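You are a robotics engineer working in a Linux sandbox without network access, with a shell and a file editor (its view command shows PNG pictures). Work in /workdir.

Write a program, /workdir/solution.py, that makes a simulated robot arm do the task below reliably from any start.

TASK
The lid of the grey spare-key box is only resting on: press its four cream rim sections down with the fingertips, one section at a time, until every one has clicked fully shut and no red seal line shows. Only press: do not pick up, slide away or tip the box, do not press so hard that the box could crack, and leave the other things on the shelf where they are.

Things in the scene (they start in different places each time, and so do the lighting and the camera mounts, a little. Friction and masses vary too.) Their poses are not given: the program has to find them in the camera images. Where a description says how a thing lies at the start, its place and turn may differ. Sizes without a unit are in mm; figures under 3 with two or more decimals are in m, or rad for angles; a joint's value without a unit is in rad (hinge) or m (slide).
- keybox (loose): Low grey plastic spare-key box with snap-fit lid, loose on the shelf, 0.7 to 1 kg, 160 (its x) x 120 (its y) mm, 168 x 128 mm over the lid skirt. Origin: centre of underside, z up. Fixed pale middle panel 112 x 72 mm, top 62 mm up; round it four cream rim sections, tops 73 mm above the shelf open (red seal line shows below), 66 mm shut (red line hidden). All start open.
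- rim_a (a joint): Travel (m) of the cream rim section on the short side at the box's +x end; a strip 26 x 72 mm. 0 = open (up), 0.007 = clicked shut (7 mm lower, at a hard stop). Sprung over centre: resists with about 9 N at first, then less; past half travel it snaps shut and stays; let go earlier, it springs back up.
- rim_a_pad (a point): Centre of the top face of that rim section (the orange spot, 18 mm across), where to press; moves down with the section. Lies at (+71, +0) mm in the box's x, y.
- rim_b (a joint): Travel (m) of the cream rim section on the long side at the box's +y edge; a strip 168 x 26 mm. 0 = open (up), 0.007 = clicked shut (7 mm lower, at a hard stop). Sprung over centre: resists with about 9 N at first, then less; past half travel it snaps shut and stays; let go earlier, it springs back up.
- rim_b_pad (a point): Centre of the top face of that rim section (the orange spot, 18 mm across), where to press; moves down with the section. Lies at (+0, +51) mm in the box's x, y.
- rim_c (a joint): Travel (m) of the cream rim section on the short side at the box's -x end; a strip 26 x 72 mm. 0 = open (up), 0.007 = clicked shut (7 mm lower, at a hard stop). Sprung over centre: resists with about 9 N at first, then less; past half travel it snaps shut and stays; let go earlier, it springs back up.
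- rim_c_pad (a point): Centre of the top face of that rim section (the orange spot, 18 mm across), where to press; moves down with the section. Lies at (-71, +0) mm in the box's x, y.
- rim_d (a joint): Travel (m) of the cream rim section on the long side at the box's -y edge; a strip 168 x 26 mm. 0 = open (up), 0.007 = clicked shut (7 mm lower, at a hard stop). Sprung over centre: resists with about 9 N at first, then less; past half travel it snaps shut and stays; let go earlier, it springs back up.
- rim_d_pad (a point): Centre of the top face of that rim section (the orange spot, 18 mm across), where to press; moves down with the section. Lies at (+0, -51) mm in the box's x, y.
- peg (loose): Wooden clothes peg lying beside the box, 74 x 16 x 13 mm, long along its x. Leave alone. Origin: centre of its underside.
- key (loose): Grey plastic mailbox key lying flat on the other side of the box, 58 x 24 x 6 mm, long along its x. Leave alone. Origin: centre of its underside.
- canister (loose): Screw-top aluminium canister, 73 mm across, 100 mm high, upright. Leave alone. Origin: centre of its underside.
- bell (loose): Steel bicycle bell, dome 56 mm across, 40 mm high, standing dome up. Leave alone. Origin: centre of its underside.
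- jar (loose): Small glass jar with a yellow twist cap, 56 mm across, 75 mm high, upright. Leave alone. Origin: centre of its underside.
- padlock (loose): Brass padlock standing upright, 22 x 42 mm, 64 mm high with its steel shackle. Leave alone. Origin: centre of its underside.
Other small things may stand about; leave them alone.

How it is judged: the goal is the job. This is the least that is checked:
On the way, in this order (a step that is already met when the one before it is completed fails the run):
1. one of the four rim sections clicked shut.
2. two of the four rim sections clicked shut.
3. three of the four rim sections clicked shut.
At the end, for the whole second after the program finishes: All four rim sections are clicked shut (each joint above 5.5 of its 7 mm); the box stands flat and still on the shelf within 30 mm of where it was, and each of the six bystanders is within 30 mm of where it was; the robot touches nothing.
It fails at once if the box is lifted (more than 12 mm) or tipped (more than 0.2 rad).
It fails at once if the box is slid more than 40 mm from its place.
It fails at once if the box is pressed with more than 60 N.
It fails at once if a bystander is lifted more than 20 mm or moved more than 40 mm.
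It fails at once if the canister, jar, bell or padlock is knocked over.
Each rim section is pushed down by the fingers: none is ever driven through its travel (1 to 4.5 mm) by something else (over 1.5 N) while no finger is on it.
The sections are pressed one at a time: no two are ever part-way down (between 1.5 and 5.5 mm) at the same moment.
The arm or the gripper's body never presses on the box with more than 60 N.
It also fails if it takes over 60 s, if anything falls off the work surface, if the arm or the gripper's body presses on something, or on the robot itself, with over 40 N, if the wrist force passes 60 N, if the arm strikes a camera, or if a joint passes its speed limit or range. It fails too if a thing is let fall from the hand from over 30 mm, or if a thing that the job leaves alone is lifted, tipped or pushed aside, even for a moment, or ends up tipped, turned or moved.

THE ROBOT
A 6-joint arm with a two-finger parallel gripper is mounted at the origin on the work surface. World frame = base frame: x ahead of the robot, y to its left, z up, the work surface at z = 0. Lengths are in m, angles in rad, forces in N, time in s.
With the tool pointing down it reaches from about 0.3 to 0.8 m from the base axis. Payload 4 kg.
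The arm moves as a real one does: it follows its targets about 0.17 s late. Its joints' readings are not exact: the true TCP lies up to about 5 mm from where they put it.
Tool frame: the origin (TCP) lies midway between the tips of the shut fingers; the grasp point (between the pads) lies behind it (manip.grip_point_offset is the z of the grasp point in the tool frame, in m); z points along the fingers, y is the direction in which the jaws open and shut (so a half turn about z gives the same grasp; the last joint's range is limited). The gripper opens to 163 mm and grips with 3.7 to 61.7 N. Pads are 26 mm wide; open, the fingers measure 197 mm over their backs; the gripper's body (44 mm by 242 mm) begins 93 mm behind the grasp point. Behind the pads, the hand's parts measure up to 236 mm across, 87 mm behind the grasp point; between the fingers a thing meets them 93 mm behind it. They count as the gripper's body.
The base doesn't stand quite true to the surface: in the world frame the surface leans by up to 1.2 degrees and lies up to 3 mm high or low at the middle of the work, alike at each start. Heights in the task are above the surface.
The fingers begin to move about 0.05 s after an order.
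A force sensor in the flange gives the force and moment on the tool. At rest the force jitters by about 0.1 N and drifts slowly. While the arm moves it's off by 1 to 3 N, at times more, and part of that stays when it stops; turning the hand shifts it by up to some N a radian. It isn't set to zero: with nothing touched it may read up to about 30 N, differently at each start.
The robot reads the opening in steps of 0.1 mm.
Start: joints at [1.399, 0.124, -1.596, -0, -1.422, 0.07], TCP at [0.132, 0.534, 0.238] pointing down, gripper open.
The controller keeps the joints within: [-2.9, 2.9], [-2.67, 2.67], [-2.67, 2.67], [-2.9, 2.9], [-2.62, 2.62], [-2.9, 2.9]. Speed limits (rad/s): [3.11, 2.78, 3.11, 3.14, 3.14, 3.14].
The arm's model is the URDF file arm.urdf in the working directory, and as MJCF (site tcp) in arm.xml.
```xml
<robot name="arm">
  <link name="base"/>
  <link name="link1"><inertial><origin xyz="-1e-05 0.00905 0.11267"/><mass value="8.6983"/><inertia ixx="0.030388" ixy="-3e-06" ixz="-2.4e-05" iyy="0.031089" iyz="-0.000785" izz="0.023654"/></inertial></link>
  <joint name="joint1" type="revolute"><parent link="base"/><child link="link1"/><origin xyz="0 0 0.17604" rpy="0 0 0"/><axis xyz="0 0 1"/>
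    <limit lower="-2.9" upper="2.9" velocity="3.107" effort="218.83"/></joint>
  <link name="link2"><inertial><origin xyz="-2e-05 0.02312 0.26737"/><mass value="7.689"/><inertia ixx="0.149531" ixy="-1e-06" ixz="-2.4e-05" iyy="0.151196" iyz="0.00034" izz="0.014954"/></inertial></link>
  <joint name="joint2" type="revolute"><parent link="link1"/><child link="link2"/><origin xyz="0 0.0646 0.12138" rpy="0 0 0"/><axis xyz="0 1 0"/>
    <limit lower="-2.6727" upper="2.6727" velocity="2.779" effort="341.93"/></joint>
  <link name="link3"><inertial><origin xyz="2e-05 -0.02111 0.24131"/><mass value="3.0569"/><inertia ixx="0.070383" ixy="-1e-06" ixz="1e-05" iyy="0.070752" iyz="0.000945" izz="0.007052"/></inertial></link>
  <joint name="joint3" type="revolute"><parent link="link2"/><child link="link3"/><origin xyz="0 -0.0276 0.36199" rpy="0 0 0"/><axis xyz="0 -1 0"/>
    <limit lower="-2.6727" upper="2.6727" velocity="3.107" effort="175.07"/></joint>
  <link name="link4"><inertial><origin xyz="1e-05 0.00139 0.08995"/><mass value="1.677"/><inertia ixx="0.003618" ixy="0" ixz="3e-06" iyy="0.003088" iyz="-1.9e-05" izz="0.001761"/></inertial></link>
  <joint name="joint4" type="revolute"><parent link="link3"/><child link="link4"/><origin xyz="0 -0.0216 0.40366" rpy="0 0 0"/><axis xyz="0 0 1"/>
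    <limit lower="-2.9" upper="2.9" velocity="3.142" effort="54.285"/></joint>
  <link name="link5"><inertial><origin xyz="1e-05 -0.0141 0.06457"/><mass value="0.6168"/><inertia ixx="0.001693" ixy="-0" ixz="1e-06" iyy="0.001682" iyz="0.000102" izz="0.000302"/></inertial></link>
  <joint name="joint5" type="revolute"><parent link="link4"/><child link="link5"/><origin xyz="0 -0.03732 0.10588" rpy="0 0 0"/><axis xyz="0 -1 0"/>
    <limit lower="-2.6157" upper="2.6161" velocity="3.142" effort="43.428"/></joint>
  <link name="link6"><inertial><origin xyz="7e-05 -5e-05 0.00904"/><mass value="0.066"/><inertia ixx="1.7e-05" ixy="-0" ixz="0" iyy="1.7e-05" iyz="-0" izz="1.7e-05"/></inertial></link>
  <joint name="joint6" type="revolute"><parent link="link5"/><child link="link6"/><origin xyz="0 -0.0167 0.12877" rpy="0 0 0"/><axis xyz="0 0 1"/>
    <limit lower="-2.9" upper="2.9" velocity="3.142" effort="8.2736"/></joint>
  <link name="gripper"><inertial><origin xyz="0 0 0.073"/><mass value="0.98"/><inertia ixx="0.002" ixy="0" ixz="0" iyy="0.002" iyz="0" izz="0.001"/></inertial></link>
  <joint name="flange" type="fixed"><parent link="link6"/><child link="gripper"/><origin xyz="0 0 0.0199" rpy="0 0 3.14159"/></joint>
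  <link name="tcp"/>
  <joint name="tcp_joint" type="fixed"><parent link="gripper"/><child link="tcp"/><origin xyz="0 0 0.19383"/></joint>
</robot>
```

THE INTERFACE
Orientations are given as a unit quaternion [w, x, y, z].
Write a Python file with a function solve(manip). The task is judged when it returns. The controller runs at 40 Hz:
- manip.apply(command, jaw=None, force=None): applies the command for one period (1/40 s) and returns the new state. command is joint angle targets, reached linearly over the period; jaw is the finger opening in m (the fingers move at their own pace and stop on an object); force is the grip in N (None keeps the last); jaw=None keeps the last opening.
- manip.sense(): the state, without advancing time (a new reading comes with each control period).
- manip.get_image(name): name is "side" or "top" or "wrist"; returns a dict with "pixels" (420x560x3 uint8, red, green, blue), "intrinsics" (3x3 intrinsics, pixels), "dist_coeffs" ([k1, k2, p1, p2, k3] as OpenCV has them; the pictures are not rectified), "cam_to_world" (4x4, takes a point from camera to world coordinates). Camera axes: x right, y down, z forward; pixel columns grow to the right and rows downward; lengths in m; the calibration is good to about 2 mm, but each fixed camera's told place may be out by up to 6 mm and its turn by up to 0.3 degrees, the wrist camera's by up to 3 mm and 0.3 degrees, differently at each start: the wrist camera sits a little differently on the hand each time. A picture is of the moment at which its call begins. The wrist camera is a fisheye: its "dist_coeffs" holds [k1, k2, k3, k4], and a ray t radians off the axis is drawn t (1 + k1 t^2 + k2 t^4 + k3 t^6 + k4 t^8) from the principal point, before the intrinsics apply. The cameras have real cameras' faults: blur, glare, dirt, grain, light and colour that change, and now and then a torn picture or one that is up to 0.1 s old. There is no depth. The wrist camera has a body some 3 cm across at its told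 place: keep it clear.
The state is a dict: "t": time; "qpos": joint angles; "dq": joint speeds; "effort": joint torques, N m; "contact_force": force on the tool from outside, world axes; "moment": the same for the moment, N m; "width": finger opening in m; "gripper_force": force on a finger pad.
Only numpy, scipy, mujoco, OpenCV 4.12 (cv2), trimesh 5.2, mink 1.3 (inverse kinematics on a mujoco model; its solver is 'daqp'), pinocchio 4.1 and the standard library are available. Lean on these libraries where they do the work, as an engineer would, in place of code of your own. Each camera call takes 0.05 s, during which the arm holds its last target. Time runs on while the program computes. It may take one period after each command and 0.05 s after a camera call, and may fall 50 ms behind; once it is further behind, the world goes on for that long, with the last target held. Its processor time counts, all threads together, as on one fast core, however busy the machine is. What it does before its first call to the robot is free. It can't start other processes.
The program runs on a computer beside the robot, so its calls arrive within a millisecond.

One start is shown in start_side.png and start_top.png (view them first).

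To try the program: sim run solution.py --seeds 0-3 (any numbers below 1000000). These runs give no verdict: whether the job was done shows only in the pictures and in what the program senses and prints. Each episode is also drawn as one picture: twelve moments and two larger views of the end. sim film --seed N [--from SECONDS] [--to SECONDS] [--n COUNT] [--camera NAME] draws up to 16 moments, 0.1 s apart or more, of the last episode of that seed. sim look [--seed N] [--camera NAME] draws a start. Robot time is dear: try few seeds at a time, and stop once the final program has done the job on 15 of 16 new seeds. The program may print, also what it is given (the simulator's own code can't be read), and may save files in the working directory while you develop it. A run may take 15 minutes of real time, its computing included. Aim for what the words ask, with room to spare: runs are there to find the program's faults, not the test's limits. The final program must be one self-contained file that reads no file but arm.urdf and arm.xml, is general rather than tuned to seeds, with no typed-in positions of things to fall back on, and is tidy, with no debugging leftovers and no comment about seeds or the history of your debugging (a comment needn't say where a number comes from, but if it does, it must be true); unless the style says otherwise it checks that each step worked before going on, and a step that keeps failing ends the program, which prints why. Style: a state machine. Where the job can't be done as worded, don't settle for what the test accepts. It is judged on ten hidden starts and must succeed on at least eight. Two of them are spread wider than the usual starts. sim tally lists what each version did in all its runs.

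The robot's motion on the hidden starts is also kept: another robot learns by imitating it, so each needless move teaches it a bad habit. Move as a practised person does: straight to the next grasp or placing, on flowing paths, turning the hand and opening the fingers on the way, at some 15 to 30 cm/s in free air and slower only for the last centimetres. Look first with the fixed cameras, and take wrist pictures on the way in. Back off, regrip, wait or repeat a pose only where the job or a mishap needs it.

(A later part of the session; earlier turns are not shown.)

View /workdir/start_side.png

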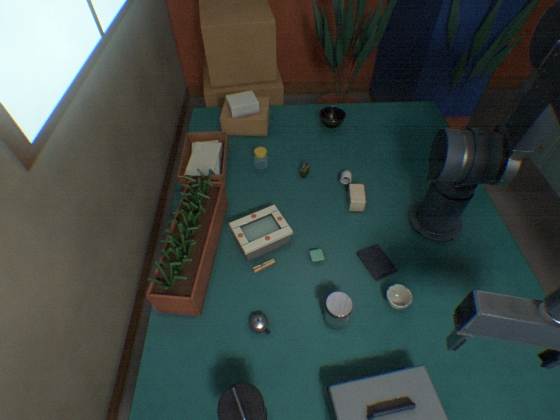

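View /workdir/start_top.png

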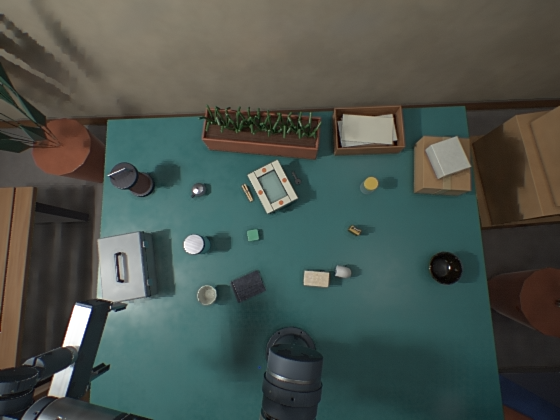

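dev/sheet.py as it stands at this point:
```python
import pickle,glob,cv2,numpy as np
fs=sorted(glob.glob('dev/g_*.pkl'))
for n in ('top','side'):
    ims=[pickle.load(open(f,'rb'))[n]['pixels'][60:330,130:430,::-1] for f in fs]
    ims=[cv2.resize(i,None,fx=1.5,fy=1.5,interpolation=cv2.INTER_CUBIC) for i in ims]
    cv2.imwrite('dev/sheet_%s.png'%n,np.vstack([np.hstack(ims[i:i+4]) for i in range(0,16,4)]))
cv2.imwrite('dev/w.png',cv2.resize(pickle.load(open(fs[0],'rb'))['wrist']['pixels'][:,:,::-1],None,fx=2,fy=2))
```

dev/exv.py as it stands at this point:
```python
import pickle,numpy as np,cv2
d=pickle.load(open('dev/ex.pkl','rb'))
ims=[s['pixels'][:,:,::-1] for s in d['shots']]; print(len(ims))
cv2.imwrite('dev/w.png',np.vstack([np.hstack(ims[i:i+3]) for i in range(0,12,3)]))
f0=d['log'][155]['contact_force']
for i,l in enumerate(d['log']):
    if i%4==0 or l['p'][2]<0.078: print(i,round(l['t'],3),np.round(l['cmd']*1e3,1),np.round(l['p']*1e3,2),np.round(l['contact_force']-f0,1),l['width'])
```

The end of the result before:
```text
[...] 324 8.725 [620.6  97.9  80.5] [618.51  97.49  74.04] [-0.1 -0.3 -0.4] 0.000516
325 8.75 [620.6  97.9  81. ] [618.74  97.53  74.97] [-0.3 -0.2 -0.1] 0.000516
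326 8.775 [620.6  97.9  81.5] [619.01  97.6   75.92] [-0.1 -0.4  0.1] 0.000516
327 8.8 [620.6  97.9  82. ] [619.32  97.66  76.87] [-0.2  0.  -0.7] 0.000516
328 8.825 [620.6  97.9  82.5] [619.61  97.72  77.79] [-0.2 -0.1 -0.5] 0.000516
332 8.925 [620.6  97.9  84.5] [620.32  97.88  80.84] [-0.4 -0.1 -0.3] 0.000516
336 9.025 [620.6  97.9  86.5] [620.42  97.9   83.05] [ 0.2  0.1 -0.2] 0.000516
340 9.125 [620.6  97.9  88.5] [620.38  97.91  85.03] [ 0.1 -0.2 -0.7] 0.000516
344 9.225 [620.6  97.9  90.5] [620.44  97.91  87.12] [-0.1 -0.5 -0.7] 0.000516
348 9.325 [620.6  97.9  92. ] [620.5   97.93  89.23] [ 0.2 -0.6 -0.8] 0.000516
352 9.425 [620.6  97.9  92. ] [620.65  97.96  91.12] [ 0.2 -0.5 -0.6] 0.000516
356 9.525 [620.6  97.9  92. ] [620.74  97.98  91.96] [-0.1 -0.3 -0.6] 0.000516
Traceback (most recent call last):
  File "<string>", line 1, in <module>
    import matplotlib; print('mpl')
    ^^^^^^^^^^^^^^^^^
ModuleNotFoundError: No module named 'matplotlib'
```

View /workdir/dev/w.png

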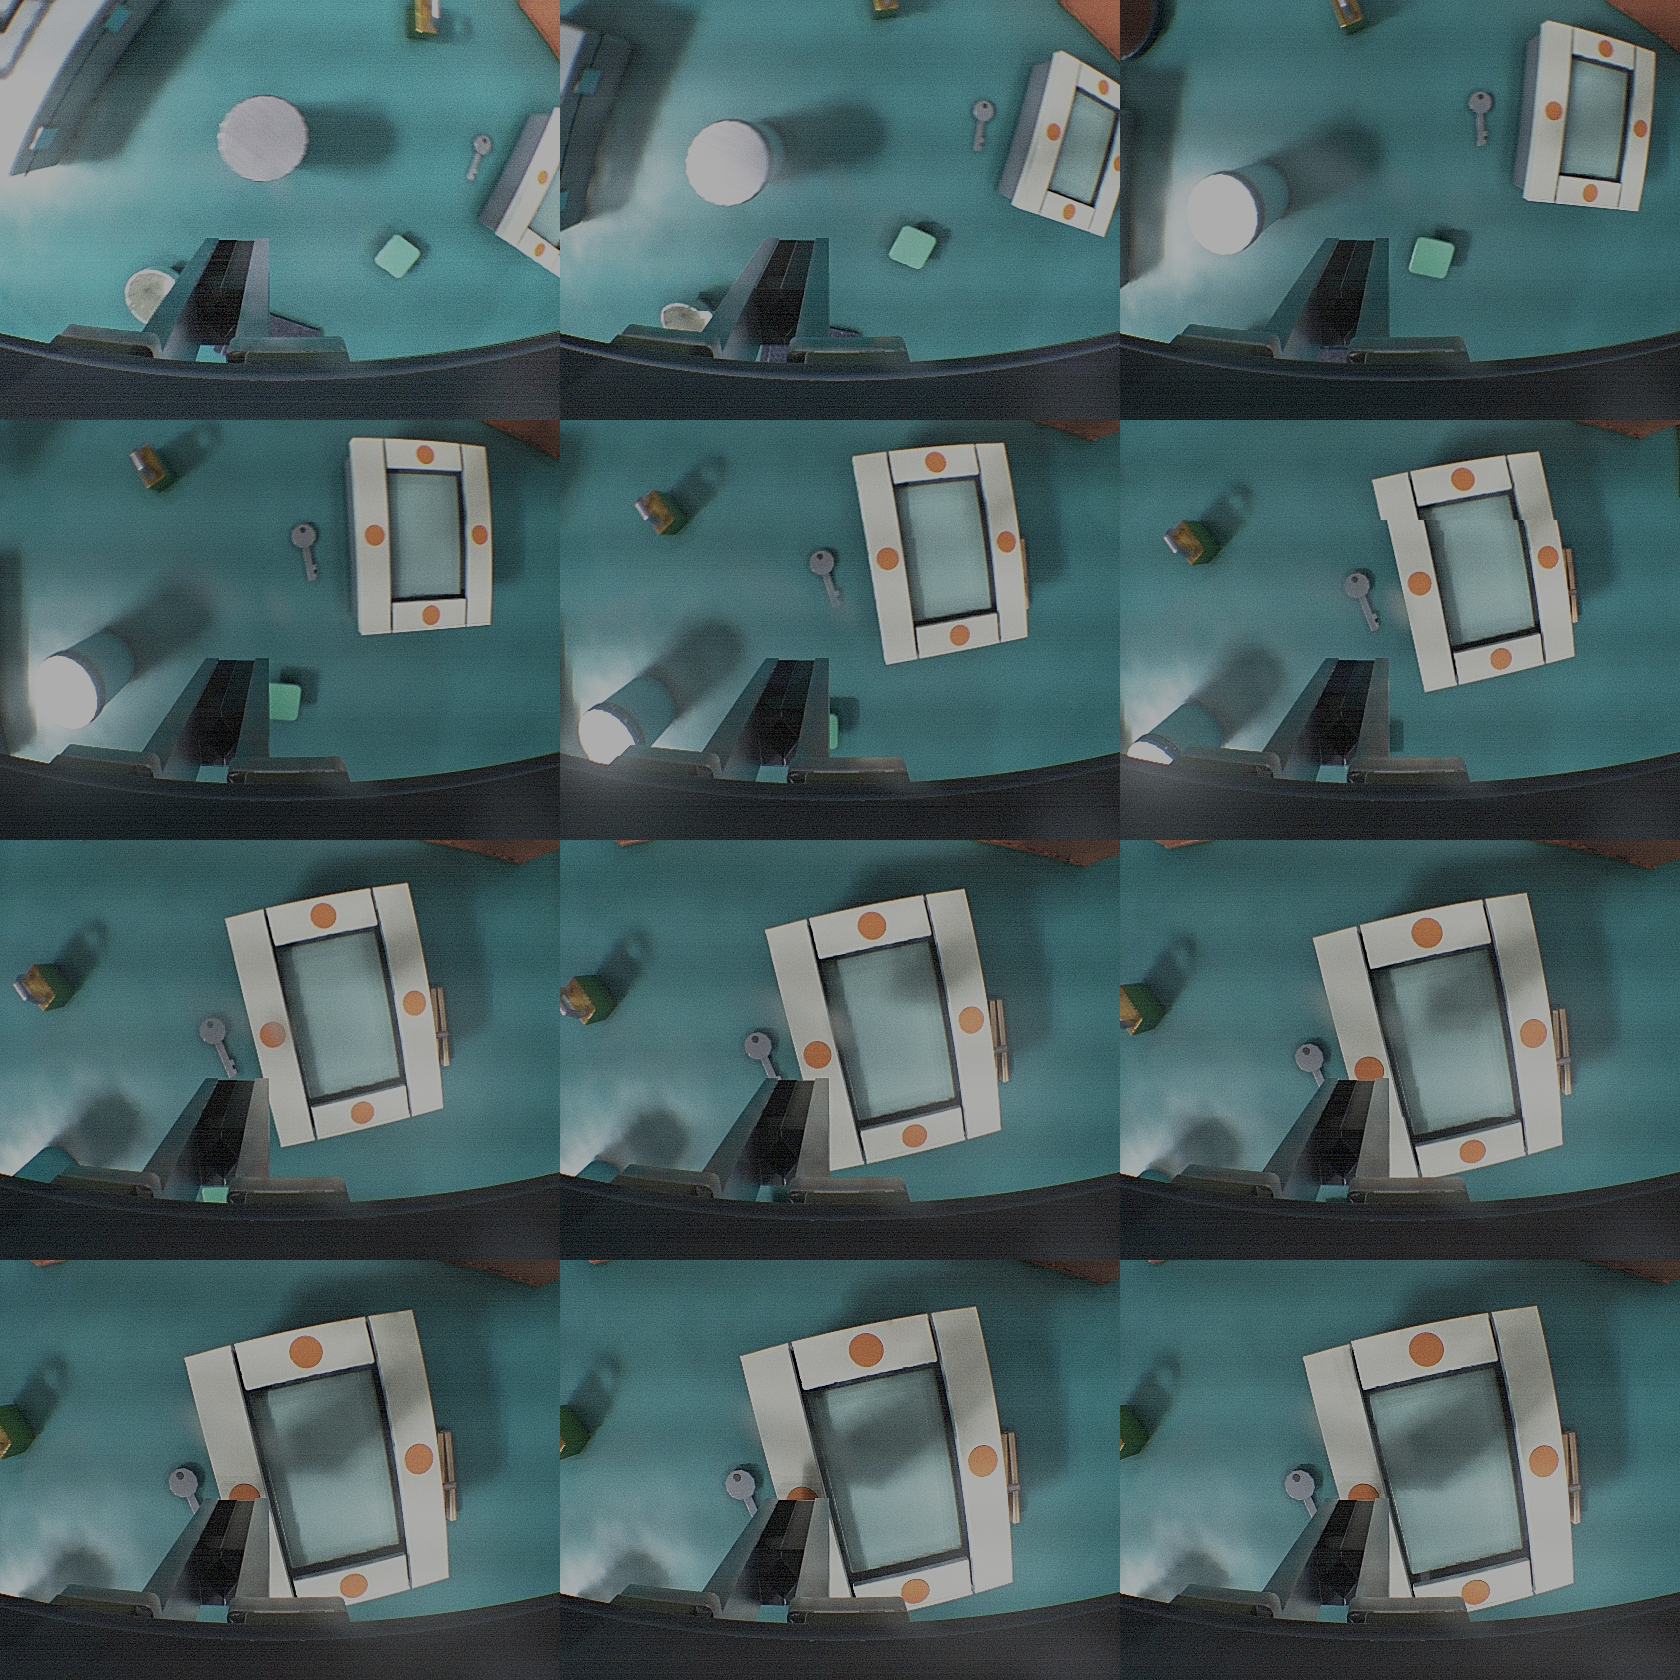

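```bash
cd /workdir; cat > solution.py <<'E'
"""Press the four rim sections of the spare-key box shut, one at a time.

The fixed cameras find the box and the wrist camera refines its pose on the way
in. The shut fingertips then go round the lid. A section counts as shut when the
force sensor has felt it yield through its travel and then meet its hard stop.

    FIND -> APPROACH -> PRESS -> (HOP -> PRESS) x 3 -> WITHDRAW -> DONE
    A failed APPROACH or PRESS leads to REALIGN -> PRESS; repeated failure to ABORT.
"""
from collections import deque
from enum import Enum, auto

import cv2
import mink
import mujoco
import numpy as np
from scipy.optimize import least_squares

cv2.setNumThreads(1)

DT = 1 / 40
UP = np.array([0.0, 0.0, 1.0])

# The box (m). Its pose is [x, y, z, yaw], with z the top of the open rim.
LID = np.array([0.168, 0.128])
PANEL = np.array([0.112, 0.072])
PADS = np.array([[0.071, 0, 0], [0, 0.051, 0], [-0.071, 0, 0], [0, -0.051, 0]])
SPOT_RADIUS = 0.009
RIM_WIDTH = 0.026
OPEN_HEIGHT = 0.073
TRAVEL = 0.007

# Vision.
SEARCH_CORNER = np.array([0.15, -0.55, OPEN_HEIGHT])
SEARCH_SIZE = (190, 275)    # cells along x and y: the area in front of the robot
COARSE_CELL = 0.004
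FINE_CELL = 0.001
MIN_LID_SCORE = 1.0         # sum of two correlations, so at most 2
MIN_SPOT_SCORE = 0.8
SPOT_SEARCH = 0.035         # how far a spot may lie from where it is expected
MAX_FIT_ERROR = 0.0015
AGREEMENT = 0.003           # two wrist pictures must place every pad this closely
LOOK_RANGE = (0.03, 0.17)   # path left to go while wrist pictures are taken
LOOK_PERIODS = 6            # control periods between wrist pictures

# Motion (m, m/s, m/s^2).
FREE_SPEED = 0.28
ACCELERATION = 0.7
PRESS_SPEED = 0.02
SEAT_SPEED = 0.004
UNSEEN_GAP = 0.022          # height kept above the rim until the wrist camera has seen it
SEEN_GAP = 0.008            # the press starts this far above a rim placed by camera
FELT_GAP = 0.005            # ... or this far above one whose neighbour has been touched
APPROACH_ARCH = 0.14
HOP_ARCH = 0.03
LIFT_OFF = 0.008            # straight rise before any sideways move
CLEAR_HEIGHT = 0.08

# Pressing (N, m).
GRIP_FORCE = 30.0
TOUCH_FORCE = 4.0
SEAT_FORCE = 12.0           # more than a section's spring can hold
MAX_FORCE = 25.0
SEAT_DEPTH = 0.0012         # target below the hard stop that loads it lightly
MAX_LEAD = 0.0045           # target's lead over the fingertips in contact: caps the force
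MIN_TRAVEL = 0.006
MAX_MISS = 0.008            # how far below its expected height a section is felt for
PRESS_TIMEOUT = 4.0
MAX_TRIES = 3


# ---------------------------------------------------------------- geometry

def rot_z(angle):
    c, s = np.cos(angle), np.sin(angle)
    return np.array([[c, -s, 0], [s, c, 0], [0, 0, 1]])


def pad_points(box):
    """World positions of the four pads of a box with its rim open."""
    return box[:3] + PADS @ rot_z(box[3]).T


def ease(u):
    u = np.clip(u, 0, 1)
    return u * u * (3 - 2 * u)


def bezier(p0, p1, p2, p3):
    u = np.linspace(0, 1, 200)[:, None]
    return (1 - u) ** 3 * p0 + 3 * u * (1 - u) ** 2 * p1 + 3 * u * u * (1 - u) * p2 + u ** 3 * p3


def arch(start, goal):
    """A curve that leaves start straight up and comes straight down on goal."""
    lifted = start + LIFT_OFF * UP
    rise = np.linspace(start, lifted, 16, endpoint=False)
    return np.vstack([rise, bezier(lifted, lifted + HOP_ARCH * UP, goal + HOP_ARCH * UP, goal)])


def time_curve(curve, end_speed=0.0):
    """One point per control period along a curve, within the speed and acceleration limits."""
    steps = np.diff(curve, axis=0)
    lengths = np.linalg.norm(steps, axis=1) + 1e-12
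    s = np.r_[0, np.cumsum(lengths)]
    bend = np.linalg.norm(np.diff(steps / lengths[:, None], axis=0), axis=1) / lengths[1:]
    limit = np.r_[0, np.minimum(FREE_SPEED ** 2, ACCELERATION / (bend + 1e-9)), end_speed ** 2]
    speed = np.sqrt((limit + 2 * ACCELERATION * np.abs(s[:, None] - s)).min(axis=1))
    t = np.r_[0, np.cumsum(2 * lengths / (speed[:-1] + speed[1:]))]
    ticks = np.linspace(0, t[-1], int(np.ceil(t[-1] / DT)) + 1)[1:]
    return np.column_stack([np.interp(ticks, t, axis) for axis in curve.T])


# ---------------------------------------------------------------- vision

def plan_view(shot, corner, size, cell, fisheye=False):
    """Resample a picture on the level plane through corner; columns run along x, rows along y."""
    pose = shot["cam_to_world"]
    to_cam = pose[:3, :3].T
    cell_to_ray = np.column_stack([to_cam[:, :2] * cell, to_cam @ (corner - pose[:3, 3])])
    cols, rows = np.meshgrid(np.arange(size[0]), np.arange(size[1]))
    rays = np.dstack([cols, rows, np.ones_like(cols)]) @ cell_to_ray.T
    lens = shot["intrinsics"], np.asarray(shot["dist_coeffs"], float)
    if fisheye:
        maps = cv2.fisheye.distortPoints(rays[..., :2] / rays[..., 2:], *lens).astype(np.float32), None
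    else:
        maps = cv2.initUndistortRectifyMap(*lens, np.linalg.inv(cell_to_ray), np.eye(3), size, cv2.CV_32FC1)
    return cv2.remap(shot["pixels"], *maps, cv2.INTER_LINEAR).astype(np.float32)


def orangeness(view):
    red, blue = view[..., 0], view[..., 2]
    return (red - blue) / (red + blue + 20)


def draw(shape, half_cells, cell):
    """Antialiased square template of the region where shape(x, y) holds."""
    n, fine = 2 * half_cells + 1, 4
    axis = (np.arange(n * fine) - (n * fine - 1) / 2) * cell / fine
    mask = shape(*np.meshgrid(axis, axis)).astype(np.float32)
    return cv2.resize(mask, (n, n), interpolation=cv2.INTER_AREA)


class LidFinder:
    """Finds the lid in the cameras' pictures by its bright rim and its orange spots."""

    LID_HALF = 28
    SPOT_HALF = 12

    def __init__(self):
        self.lids = [self._lid_templates(yaw) for yaw in np.arange(36) * np.pi / 36]
        self.spot = draw(lambda x, y: np.hypot(x, y) < SPOT_RADIUS, self.SPOT_HALF, FINE_CELL)
        self.spot_mask = draw(lambda x, y: np.hypot(x, y) < RIM_WIDTH / 2, self.SPOT_HALF, FINE_CELL).round()

    def _lid_templates(self, yaw):
        def rim(x, y, inset=0.0):
            reach = np.abs(np.dstack([x, y]) @ rot_z(yaw)[:2, :2])
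            return (reach < LID / 2 - inset).all(axis=2) & (reach > PANEL / 2 + inset).any(axis=2)

        def spots(x, y):
            return np.any([np.hypot(x - p[0], y - p[1]) < SPOT_RADIUS for p in PADS @ rot_z(yaw).T], axis=0)

        core = draw(lambda x, y: rim(x, y, COARSE_CELL), self.LID_HALF, COARSE_CELL) > 0.5
        return yaw, draw(rim, self.LID_HALF, COARSE_CELL), core, draw(spots, self.LID_HALF, COARSE_CELL)[core]

    def search(self, shot):
        """Score and pose of the best match in a fixed camera's picture."""
        view = plan_view(shot, SEARCH_CORNER, SEARCH_SIZE, COARSE_CELL)
        red, orange = view[..., 0].copy(), orangeness(view)
        matches = []
        for yaw, rim, core, spots in self.lids:
            _, rim_score, _, (col, row) = cv2.minMaxLoc(cv2.matchTemplate(red, rim, cv2.TM_CCOEFF_NORMED))
            patch = orange[row:row + len(rim), col:col + len(rim)][core]
            spot_score = cv2.matchTemplate(patch, spots, cv2.TM_CCOEFF_NORMED).item()
            centre = SEARCH_CORNER + COARSE_CELL * np.array([col + self.LID_HALF, row + self.LID_HALF, 0])
            matches.append((rim_score + spot_score, np.r_[centre, yaw]))
        return max(matches, key=lambda match: match[0])

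    def _find_spot(self, shot, expected):
        """Where the spot nearest expected appears on the level plane through it, or None."""
        half = round(SPOT_SEARCH / FINE_CELL) + self.SPOT_HALF
        corner = expected - FINE_CELL * np.array([half, half, 0])
        orange = orangeness(plan_view(shot, corner, (2 * half + 1,) * 2, FINE_CELL, fisheye=True))
        scores = cv2.matchTemplate(cv2.GaussianBlur(orange, (0, 0), 0.8), self.spot,
                                   cv2.TM_CCOEFF_NORMED, mask=self.spot_mask)
        scores = np.where(np.abs(scores) <= 1, scores, 0)
        _, best, _, (col, row) = cv2.minMaxLoc(scores[1:-1, 1:-1])
        if best < MIN_SPOT_SCORE:
            return None
        peak = scores[row:row + 3, col:col + 3]
        if peak.max() > best:
            return None
        shift = [(a - c) / (2 * (a - 2 * b + c) - 1e-9) for a, b, c in (peak[1], peak[:, 1])]
        return corner + FINE_CELL * np.r_[np.add([col, row], shift) + 1 + self.SPOT_HALF, 0]

    def refine(self, shot, box, shut):
        """The box's pose fitted to the spots in a wrist picture, or None if they do not fit."""
        drop = np.outer(shut, TRAVEL * UP)
        spots = [self._find_spot(shot, pad) for pad in pad_points(box) - drop]
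        seen = [i for i, spot in enumerate(spots) if spot is not None]
        if len(seen) < 3:
            return None
        eye = shot["cam_to_world"][:3, 3]
        rays = np.array([spots[i] for i in seen]) - eye

        def errors(pose):
            pads = (pad_points(pose) - drop)[seen] - eye
            return (rays * pads[:, 2:] / rays[:, 2:] - pads)[:, :2].ravel()

        fit = least_squares(errors, box, method="lm")
        return fit.x if np.abs(fit.fun).max() < MAX_FIT_ERROR else None


# ---------------------------------------------------------------- arm

class Arm:
    """Moves the TCP with the tool pointing down and the fingers shut."""

    def __init__(self):
        self.model = mujoco.MjModel.from_xml_path("arm.xml")
        self.commanded = mink.Configuration(self.model)
        self.measured = mink.Configuration(self.model)
        self.task = mink.FrameTask("tcp", "site", position_cost=1.0, orientation_cost=1.0)
        self.limits = [mink.ConfigurationLimit(self.model)]
        self.forces = deque(maxlen=8)

    def connect(self, manip):
        self.manip = manip
        self._read(manip.sense())
        self.commanded.update(self.state["qpos"])
        pose = self.commanded.get_transform_frame_to_world("tcp", "site")
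        self.target = pose.translation().copy()
        self.yaw = pose.rotation().compute_yaw_radians()

    def _read(self, state):
        self.state = state
        self.measured.update(state["qpos"])
        self.tip = self.measured.get_transform_frame_to_world("tcp", "site").translation().copy()
        self.forces.append(state["contact_force"][2])

    def step(self, target):
        """Command the TCP to target for one control period."""
        self.target = np.array(target)
        down = mink.SO3.from_matrix(rot_z(self.yaw) @ np.diag([1.0, -1.0, -1.0]))
        self.task.set_target(mink.SE3.from_rotation_and_translation(down, self.target))
        for _ in range(2):
            velocity = mink.solve_ik(self.commanded, [self.task], DT, "daqp", 1e-6, limits=self.limits)
            self.commanded.integrate_inplace(velocity, DT)
        self._read(self.manip.apply(self.commanded.q, jaw=0.0, force=GRIP_FORCE))

    def follow(self, curve, end_speed=0.0):
        for point in time_curve(curve, end_speed):
            self.step(point)

    def settle(self):
        """Wait for the arm to catch up with its target; False if it does not."""
        for _ in range(40):
            if np.linalg.norm(self.tip - self.target) < 0.002:
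                return True
            self.step(self.target)
        return False

    def rise(self, height):
        """Go straight up to the given height, if below it, and come to rest."""
        if height > self.target[2] + 0.001:
            self.follow(np.linspace(self.target, np.r_[self.target[:2], height], 100))
        return self.settle()


# ---------------------------------------------------------------- task

class State(Enum):
    FIND = auto()
    APPROACH = auto()
    PRESS = auto()
    HOP = auto()
    REALIGN = auto()
    WITHDRAW = auto()
    ABORT = auto()
    DONE = auto()


class LidCloser:
    """The state machine: each state's method does its step and returns the next state."""

    def __init__(self, manip):
        self.finder = LidFinder()
        self.arm = Arm()
        self.arm.connect(manip)
        self.manip = manip
        self.box = None
        self.pending = []                       # sections still to press, in order
        self.shut = np.zeros(4, bool)
        self.felt_top = np.full(4, -np.inf)     # height at which each section was first touched
        self.failures = 0                       # since the last section was shut
        self.reason = ""

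    def run(self):
        steps = {State.FIND: self.find, State.APPROACH: self.approach, State.PRESS: self.press,
                 State.HOP: self.hop, State.REALIGN: self.realign, State.WITHDRAW: self.withdraw,
                 State.ABORT: self.abort}
        state = State.FIND
        while state is not State.DONE:
            state = steps[state]()

    def pad(self):
        """Top of the next section to press."""
        return pad_points(self.box)[self.pending[0]]

    def retry(self, state, reason):
        self.failures += 1
        self.reason = reason
        if self.failures >= MAX_TRIES:
            return State.ABORT
        print(f"Trying again: {reason}.")
        return state

    def look(self, fixes):
        """Add a wrist picture's pose to fixes, and adopt it if an earlier one agrees.

        Agreement between two pictures weeds out torn and stale ones.
        """
        fix = self.finder.refine(self.manip.get_image("wrist"), self.box, self.shut)
        if fix is None:
            return False
        for earlier in reversed(fixes):
            if np.linalg.norm(pad_points(fix) - pad_points(earlier), axis=1).max() < AGREEMENT:
                self.box = (fix + earlier) / 2
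                return True
        fixes.append(fix)
        return False

    def find(self):
        """Locate the box with the fixed cameras; plan to go round it from the nearest pad."""
        matches = [self.finder.search(self.manip.get_image(name)) for name in ("top", "side")]
        score, box = max(matches, key=lambda match: match[0])
        if score < MIN_LID_SCORE:
            return self.retry(State.FIND, f"the fixed cameras do not show the box (match {score:.2f})")
        self.box, self.failures = box, 0
        first = np.linalg.norm(pad_points(box) - self.arm.tip, axis=1).argmin()
        self.pending = [(first + i) % 4 for i in range(4)]
        return State.APPROACH

    def approach(self):
        """Sweep over to the first pad, shutting the fingers and aiming by wrist camera on the way."""
        arm = self.arm
        goal = self.pad() + UNSEEN_GAP * UP
        above = goal + APPROACH_ARCH * UP
        path = time_curve(bezier(arm.target, (arm.target + above) / 2, above, goal), PRESS_SPEED)
        covered = np.r_[0, np.cumsum(np.linalg.norm(np.diff(path, axis=0), axis=1))]
        left = covered[-1] - covered
        # The hand ends square to the reach, which keeps its wide body along the back of the shelf.
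        turn = np.arctan2(self.box[1], self.box[0]) - arm.yaw
        yaws = arm.yaw + turn * np.minimum(covered / (covered[-1] - LOOK_RANGE[0]), 1)

        fixes, aimed, next_look = [], False, 0
        for k in range(len(path)):
            arm.yaw = yaws[k]
            arm.step(path[k])
            if not aimed and k >= next_look and LOOK_RANGE[0] < left[k] < LOOK_RANGE[1]:
                aimed, next_look = self.look(fixes), k + LOOK_PERIODS
                if aimed:
                    blend = ease(1 - left[k:] / left[k])
                    path[k:] += np.outer(blend, self.pad() + SEEN_GAP * UP - goal)
        if not aimed:
            return self.retry(State.REALIGN, "the wrist camera did not confirm the box on the way in")
        return State.PRESS

    def press(self):
        """Push the next section down until it has gone through its travel and meets its stop."""
        arm, section = self.arm, self.pending[0]
        name = "abcd"[section]
        if arm.state["width"] > 0.005:
            return self.retry(State.REALIGN, "the fingers are not shut")
        lowest = self.pad()[2] - TRAVEL - MAX_MISS
        unloaded = np.median(arm.forces)
        touch = None
        for _ in range(round(PRESS_TIMEOUT / DT)):
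            force, height = arm.forces[-1] - unloaded, arm.tip[2]
            if touch is None and force > TOUCH_FORCE:
                touch = height
            elif touch is not None and force < TOUCH_FORCE / 2 and touch - height < TRAVEL / 4:
                touch = None    # too brief to have been the section's spring

            z = arm.target[2] - PRESS_SPEED * DT
            if touch is not None:
                top = max(touch, self.felt_top[section])
                if force > SEAT_FORCE and top - height > MIN_TRAVEL:
                    print(f"Section {name} shut: went down {1000 * (top - height):.1f} mm to its stop.")
                    self.box[2] = height + TRAVEL
                    self.shut[self.pending.pop(0)] = True
                    self.failures = 0
                    return State.HOP if self.pending else State.WITHDRAW
                seated = min(top - TRAVEL - SEAT_DEPTH, arm.target[2] - SEAT_SPEED * DT)
                z = max(z, seated, min(height - MAX_LEAD, arm.target[2]))
            if force > MAX_FORCE or height < lowest:
                break
            arm.step(np.r_[arm.target[:2], z])

        if touch is None:
            return self.retry(State.REALIGN, f"section {name} was not felt where it was seen")
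        self.felt_top[section] = max(touch, self.felt_top[section])
        return self.retry(State.REALIGN, f"section {name} did not click shut "
                                         f"({1000 * (touch - height):.1f} mm down, {force:.0f} N)")

    def hop(self):
        """Arch over to the next pad."""
        self.arm.follow(arch(self.arm.target, self.pad() + FELT_GAP * UP), PRESS_SPEED)
        return State.PRESS

    def realign(self):
        """After a mishap: rise, find the box again from rest, and come down on the pad."""
        arm = self.arm
        arm.rise(self.box[2] + CLEAR_HEIGHT * (1 + self.failures / 2))
        fixes = []
        if not any(self.look(fixes) for _ in range(6)):
            return self.retry(State.REALIGN, "the wrist camera does not show the lid's spots")
        goal = self.pad() + SEEN_GAP * UP
        above = np.r_[goal[:2], arm.target[2]]
        arm.follow(bezier(arm.target, (arm.target + goal) / 2, (above + goal) / 2, goal), PRESS_SPEED)
        return State.PRESS

    def withdraw(self):
        """Lift the fingers clear of the shut lid."""
        if self.arm.rise(self.box[2] + CLEAR_HEIGHT):
            print("All four rim sections are shut and the hand is clear.")
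        else:
            print("All four rim sections are shut, but the hand did not rise clear.")
        return State.DONE

    def abort(self):
        if self.box is not None:
            self.arm.rise(self.box[2] + CLEAR_HEIGHT)
        print(f"Giving up with {self.shut.sum()} of 4 sections shut: {self.reason}.")
        return State.DONE


def solve(manip):
    LidCloser(manip).run()
E
cat > dev/off.py <<'E'
import sys,pickle,glob,time; sys.path.insert(0,'.')
import numpy as np, solution as S
np.set_printoptions(suppress=True,linewidth=150)
F=S.LidFinder()
for f in sorted(glob.glob('dev/g_*.pkl')):
    d=pickle.load(open(f,'rb')); t=time.time()
    r=[F.search(d[n]) for n in('top','side')]; print([(round(a,2),b.round(3)) for a,b in r],round(time.time()-t,3))
d=pickle.load(open('dev/ex.pkl','rb'))
box=np.array([.638,.05,.073,.349])
for s in d['shots']:
    t=time.time(); r=F.refine(s,box,np.zeros(4,bool)); print(None if r is None else (r*1e3).round(1),[F._find_spot(s,p) is not None for p in S.pad_points(box)],round(time.time()-t,3))
p=S.time_curve(S.arch(np.array([0,0,-.009]),np.array([.087,0,.005])),.02); print(len(p)); print((p*1e3).round(1)[:,[0,2]].T, (np.linalg.norm(np.diff(p,axis=0),axis=1)*40).round(3))
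E
python3 dev/off.py
```

```text
[(1.83, array([0.49 , 0.182, 0.073, 1.047])), (1.59, array([0.494, 0.174, 0.073, 1.047]))] 0.139
[(1.61, array([0.554, 0.062, 0.073, 0.698])), (1.65, array([0.546, 0.062, 0.073, 0.698]))] 0.129
[(1.73, array([ 0.582, -0.078,  0.073,  2.531])), (1.67, array([ 0.582, -0.07 ,  0.073,  2.531]))] 0.126
[(1.75, array([ 0.578, -0.082,  0.073,  1.745])), (1.62, array([ 0.574, -0.082,  0.073,  1.745]))] 0.129
[(1.8, array([ 0.562, -0.082,  0.073,  0.524])), (1.71, array([ 0.566, -0.078,  0.073,  0.524]))] 0.131
[(1.75, array([0.542, 0.134, 0.073, 2.967])), (1.5, array([0.542, 0.134, 0.073, 2.967]))] 0.135
[(1.72, array([0.638, 0.05 , 0.073, 0.349])), (1.61, array([0.638, 0.054, 0.073, 0.349]))] 0.134
[(1.8, array([0.502, 0.094, 0.073, 2.094])), (1.41, array([0.494, 0.09 , 0.073, 2.094]))] 0.137
[(1.81, array([0.598, 0.134, 0.073, 0.175])), (1.59, array([0.598, 0.138, 0.073, 0.175]))] 0.136
[(1.7, array([0.494, 0.062, 0.073, 2.356])), (1.73, array([0.49 , 0.07 , 0.073, 2.356]))] 0.137
[(1.8, array([ 0.586, -0.074,  0.073,  2.967])), (1.66, array([ 0.586, -0.062,  0.073,  2.967]))] 0.134
[(1.69, array([0.594, 0.19 , 0.073, 0.96 ])), (1.68, array([0.594, 0.19 , 0.073, 1.047]))] 0.13
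[(1.67, array([0.602, 0.05 , 0.073, 1.396])), (1.72, array([0.614, 0.046, 0.073, 1.396]))] 0.13
[(1.77, array([0.514, 0.114, 0.073, 1.222])), (1.61, array([0.506, 0.11 , 0.073, 1.222]))] 0.133
[(1.79, array([ 0.626, -0.074,  0.073,  1.571])), (1.53, array([ 0.63 , -0.078,  0.073,  1.571]))] 0.135
[(1.81, array([ 0.534, -0.046,  0.073,  0.698])), (1.72, array([ 0.53 , -0.046,  0.073,  0.698]))] 0.131
None [False, True, True, False] 0.019
[642.   45.6  73.  296.1] [True, True, True, True] 0.02
[641.1  47.   76.3 296.5] [True, True, True, True] 0.019
[641.   47.7  77.5 297.6] [True, True, True, True] 0.019
[641.   48.4  78.4 300.9] [True, True, True, True] 0.019
[643.5  45.5  73.2 318.3] [True, True, True, True] 0.019
[640.7  48.9  79.6 306.4] [True, True, True, True] 0.018
[640.6  48.5  78.9 306.8] [True, True, True, True] 0.018
[640.9  48.2  76.3 305.7] [True, True, True, True] 0.018
[640.5  48.4  78.4 307.8] [True, False, True, True] 0.018
[640.6  48.5  78.7 307.9] [True, False, True, True] 0.019
[640.6  48.5  78.6 308. ] [True, False, True, True] 0.018
35
[[ 0.   0.   0.   0.   0.   0.   0.1  0.7  1.7  3.1  5.1  7.6 10.6 14.3 18.5 23.2 28.5 34.3 40.5 46.8 52.8 58.4 63.5 68.2 72.3 75.9 79.  81.5 83.4
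  85.  86.  86.6 86.9 87.  87. ]
 [-8.7 -8.1 -7.1 -5.6 -3.7 -1.4  1.1  3.6  6.   8.3 10.6 12.9 15.1 17.2 19.1 20.8 22.2 23.4 24.2 24.7 24.7 24.3 23.6 22.6 21.3 19.8 18.2 16.3 14.4
  12.3 10.2  8.3  6.8  5.7  5. ]] [0.021 0.042 0.059 0.076 0.093 0.101 0.1   0.103 0.11  0.121 0.135 0.151 0.168 0.185 0.202 0.218 0.235 0.25  0.253 0.241 0.224 0.207 0.19  0.173
 0.157 0.14  0.124 0.111 0.102 0.094 0.079 0.062 0.045 0.029]
```

```bash
cd /workdir; python3 - <<'E'
s=open('solution.py').read()
old=s[s.index("    cols, rows = np.meshgrid"):s.index("    else:\n        maps = cv2.initUnd")]
new='''    lens = shot["intrinsics"], np.asarray(shot["dist_coeffs"], float)
    if fisheye:
        cols, rows = np.meshgrid(np.arange(size[0]), np.arange(size[1]))
        rays = np.dstack([cols, rows, np.ones_like(cols)]) @ cell_to_ray.T
        maps = cv2.fisheye.distortPoints(rays[..., :2] / rays[..., 2:], *lens).astype(np.float32), None
'''
s=s.replace(old,new)
s=s.replace("spot_score = cv2.matchTemplate(patch, spots, cv2.TM_CCOEFF_NORMED).item()","spot_score = np.corrcoef(patch, spots)[0, 1] if patch.std() > 0 else 0.0")
open('solution.py','w').write(s)
E
python3 dev/off.py | head -2
cat > dev/mk.sh <<'E'
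cat solution.py dev/tail.py > dev/logged.py
E
cat > dev/tail.py <<'E'

import pickle,time
class Rec:
    def __init__(s,m): s.m=m; s.log=[]; s.shots=[]; s.c=None
    def sense(s): return s.m.sense()
    def apply(s,q,**k):
        r=s.m.apply(q,**k); s.log.append(dict(r,qc=np.array(q),cmd=s.c.arm.target.copy(),box=s.c.box.copy(),n=len(s.c.pending))); return r
    def get_image(s,n):
        r=s.m.get_image(n); s.shots.append(dict(r,name=n,k=len(s.log),box=None if s.c.box is None else s.c.box.copy())); return r
def solve(manip):
    r=Rec(manip); c=LidCloser(r); r.c=c; c.run()
    r.get_image('wrist'); r.get_image('side')
    pickle.dump(dict(log=r.log,shots=r.shots),open('dev/r_%d.pkl'%(time.time_ns()//1000),'wb'))
E
cat > dev/an.py <<'E'
import sys,pickle,glob; sys.path.insert(0,'.')
import numpy as np, solution as S, cv2, mink
np.set_printoptions(suppress=True,linewidth=170)
F=S.LidFinder(); A=S.Arm(); rows=[]; ends=[]
for f in sorted(glob.glob('dev/r_*.pkl'))[-int(sys.argv[1]):]:
    d=pickle.load(open(f,'rb')); L=d['log']; P=[]
    for l in L: A._read(l); P.append(A.tip)
    P=np.array(P); t=np.array([l['t'] for l in L]); C=np.array([l['cmd'] for l in L]); Fo=np.array([l['contact_force'] for l in L])
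    print(f,'T',t[0],t[-1],'gaps',[(round(t[i],2),round(x,3)) for i,x in enumerate(np.diff(t)) if x>0.026])
    for s in d['shots'][:-2]:
        if s['name']=='wrist':
            r=F.refine(s,s['box'],np.zeros(4,bool)); print('  fix',s['k'],None if r is None else (r*1e3).round(1),'prior',(s['box']*1e3).round(0))
    print('  stop+7:',[round(L[i+1]['box'][2]*1e3,1) for i in range(len(L)-1) if L[i]['n']!=L[i+1]['n']])
    im=np.full((330,1500,3),255,np.uint8); X=t*110
    def pl(y,c): cv2.polylines(im,[np.c_[X[:len(y)],320-y].astype(np.int32)],False,c,1,cv2.LINE_AA)
    for g in range(0,320,50): cv2.line(im,(0,300-g),(1500,300-g),(225,225,225))
    pl((C[:,2]-.055)*5000+20,(200,200,0)); pl((P[:,2]-.055)*5000+20,(255,0,0)); f0=np.median(Fo[-5:],0)
    pl((Fo[:,2]-f0[2])*5+20,(0,0,255)); pl(np.linalg.norm((Fo-f0)[:,:2],axis=1)*5+20,(200,0,200)); pl(np.linalg.norm(np.diff(P,axis=0),axis=1)/np.diff(t)*1000+20,(0,150,0))
    rows.append(im)
cv2.imwrite('dev/w.png',np.vstack(rows))
E
sh dev/mk.sh; sim run dev/logged.py --seeds 0-2; python3 dev/an.py 3
```

View /workdir/dev/w.png

```text
[(np.float64(1.83), array([0.49 , 0.182, 0.073, 1.047])), (np.float64(1.59), array([0.494, 0.174, 0.073, 1.047]))] 0.043
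[(np.float64(1.61), array([0.554, 0.062, 0.073, 0.698])), (np.float64(1.65), array([0.546, 0.062, 0.073, 0.698]))] 0.043
seed 0: ran (11.15 s)
  peaks (forces smoothed over 0.04 s; joint_speed as a share of its limit): {'wrist_N': 24.3, 'joint_speed': 0.22}
  printed:
    Section b shut: went down 7.1 mm to its stop.
    Section c shut: went down 7.0 mm to its stop.
    Section d shut: went down 7.1 mm to its stop.
    Section a shut: went down 7.1 mm to its stop.
    All four rim sections are shut and the hand is clear.
seed 1: ran (10.92 s)
  peaks (forces smoothed over 0.04 s; joint_speed as a share of its limit): {'wrist_N': 28.81, 'joint_speed': 0.21}
  printed:
    Section b shut: went down 7.1 mm to its stop.
    Section c shut: went down 7.0 mm to its stop.
    Section d shut: went down 7.1 mm to its stop.
    Section a shut: went down 6.9 mm to its stop.
    All four rim sections are shut and the hand is clear.
seed 2: ran (11.97 s)
  peaks (forces smoothed over 0.04 s; joint_speed as a share of its limit): {'wrist_N': 22.89, 'joint_speed': 0.23}
  printed:
    Section a shut: went down 7.3 mm to its stop.
    Section b shut: went down 7.1 mm to its stop.
    Section c shut: went down 7.1 mm to its stop.
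    Section d shut: went down 7.1 mm to its stop.
    All four rim sections are shut and the hand is clear.
seed 0 drawn, picture: /workdir/pics/film_20_0.png
seed 1 drawn, picture: /workdir/pics/film_20_1.png
seed 2 drawn, picture: /workdir/pics/film_20_2.png
3 run
dev/r_1799218486059542.pkl T 0.125 9.75 gaps [(np.float64(1.98), np.float64(0.075)), (np.float64(2.17), np.float64(0.075))]
  fix 75 [550.5  56.1  74.7 713.9] prior [546.  62.  73. 698.]
  fix 81 [550.3  56.8  76.2 715.2] prior [546.  62.  73. 698.]
  stop+7: [np.float64(77.6), np.float64(78.3), np.float64(77.4), np.float64(76.7)]
dev/r_1799218486294643.pkl T 0.125 9.525 gaps [(np.float64(1.58), np.float64(0.075)), (np.float64(1.78), np.float64(0.075)), (np.float64(1.98), np.float64(0.075))]
  fix 59 [ 495.1  173.    74.5 1031.4] prior [ 490.  182.   73. 1047.]
  fix 65 None prior [ 490.  182.   73. 1047.]
  fix 71 [ 495.2  173.9   76.2 1033.2] prior [ 490.  182.   73. 1047.]
  stop+7: [np.float64(77.6), np.float64(77.9), np.float64(77.1), np.float64(76.8)]
dev/r_1799218486659568.pkl T 0.125 10.575 gaps [(np.float64(2.38), np.float64(0.075)), (np.float64(2.58), np.float64(0.075)), (np.float64(2.78), np.float64(0.075))]
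  fix 91 None prior [ 582.  -78.   73. 2531.]
  fix 97 [ 573.9  -81.5   77.6 2477.6] prior [ 582.  -78.   73. 2531.]
  fix 103 [ 573.9  -81.2   77.8 2477.5] prior [ 582.  -78.   73. 2531.]
  stop+7: [np.float64(78.3), np.float64(78.5), np.float64(77.9), np.float64(77.4)]
```

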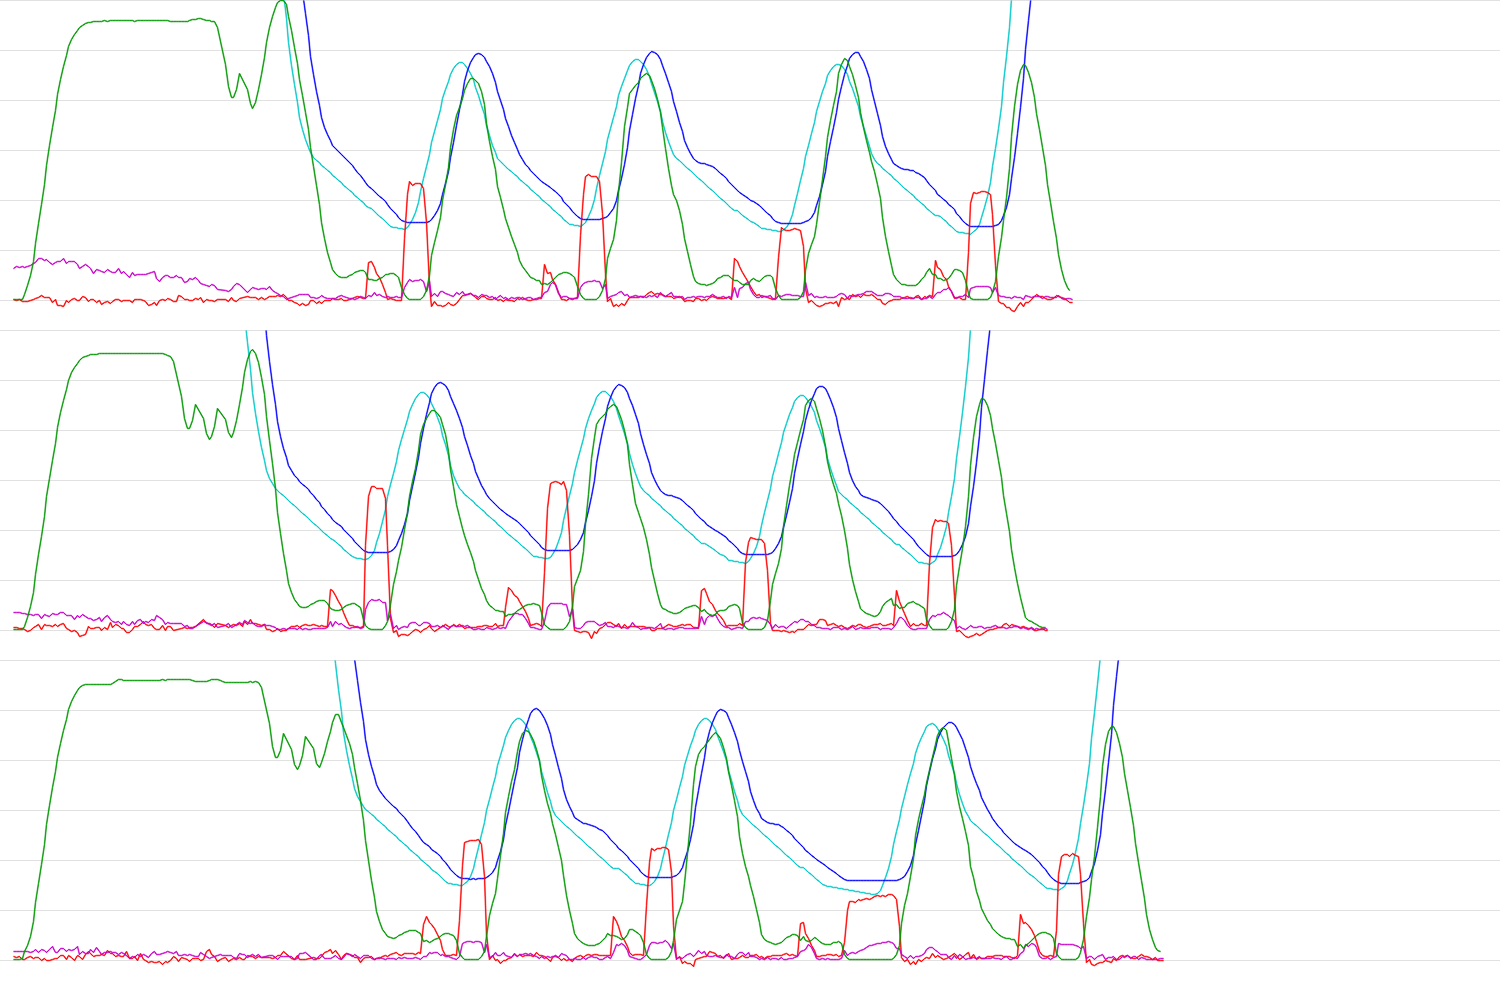

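View /workdir/pics/film_20_0.png

```bash
cd /workdir; cat > dev/ws.py <<'E'
import sys,pickle,glob,numpy as np,cv2
ims=[]
for f in sorted(glob.glob('dev/r_*.pkl'))[-int(sys.argv[1]):]:
    ims+=[s['pixels'][:,:,::-1] for s in pickle.load(open(f,'rb'))['shots'] if s['name']=='wrist']
while len(ims)%4: ims.append(ims[0]*0)
cv2.imwrite('dev/w2.png',cv2.resize(np.vstack([np.hstack(ims[i:i+4]) for i in range(0,len(ims),4)]),None,fx=.75,fy=.75,interpolation=cv2.INTER_AREA))
E
python3 dev/ws.py 3
```

View /workdir/dev/w2.png

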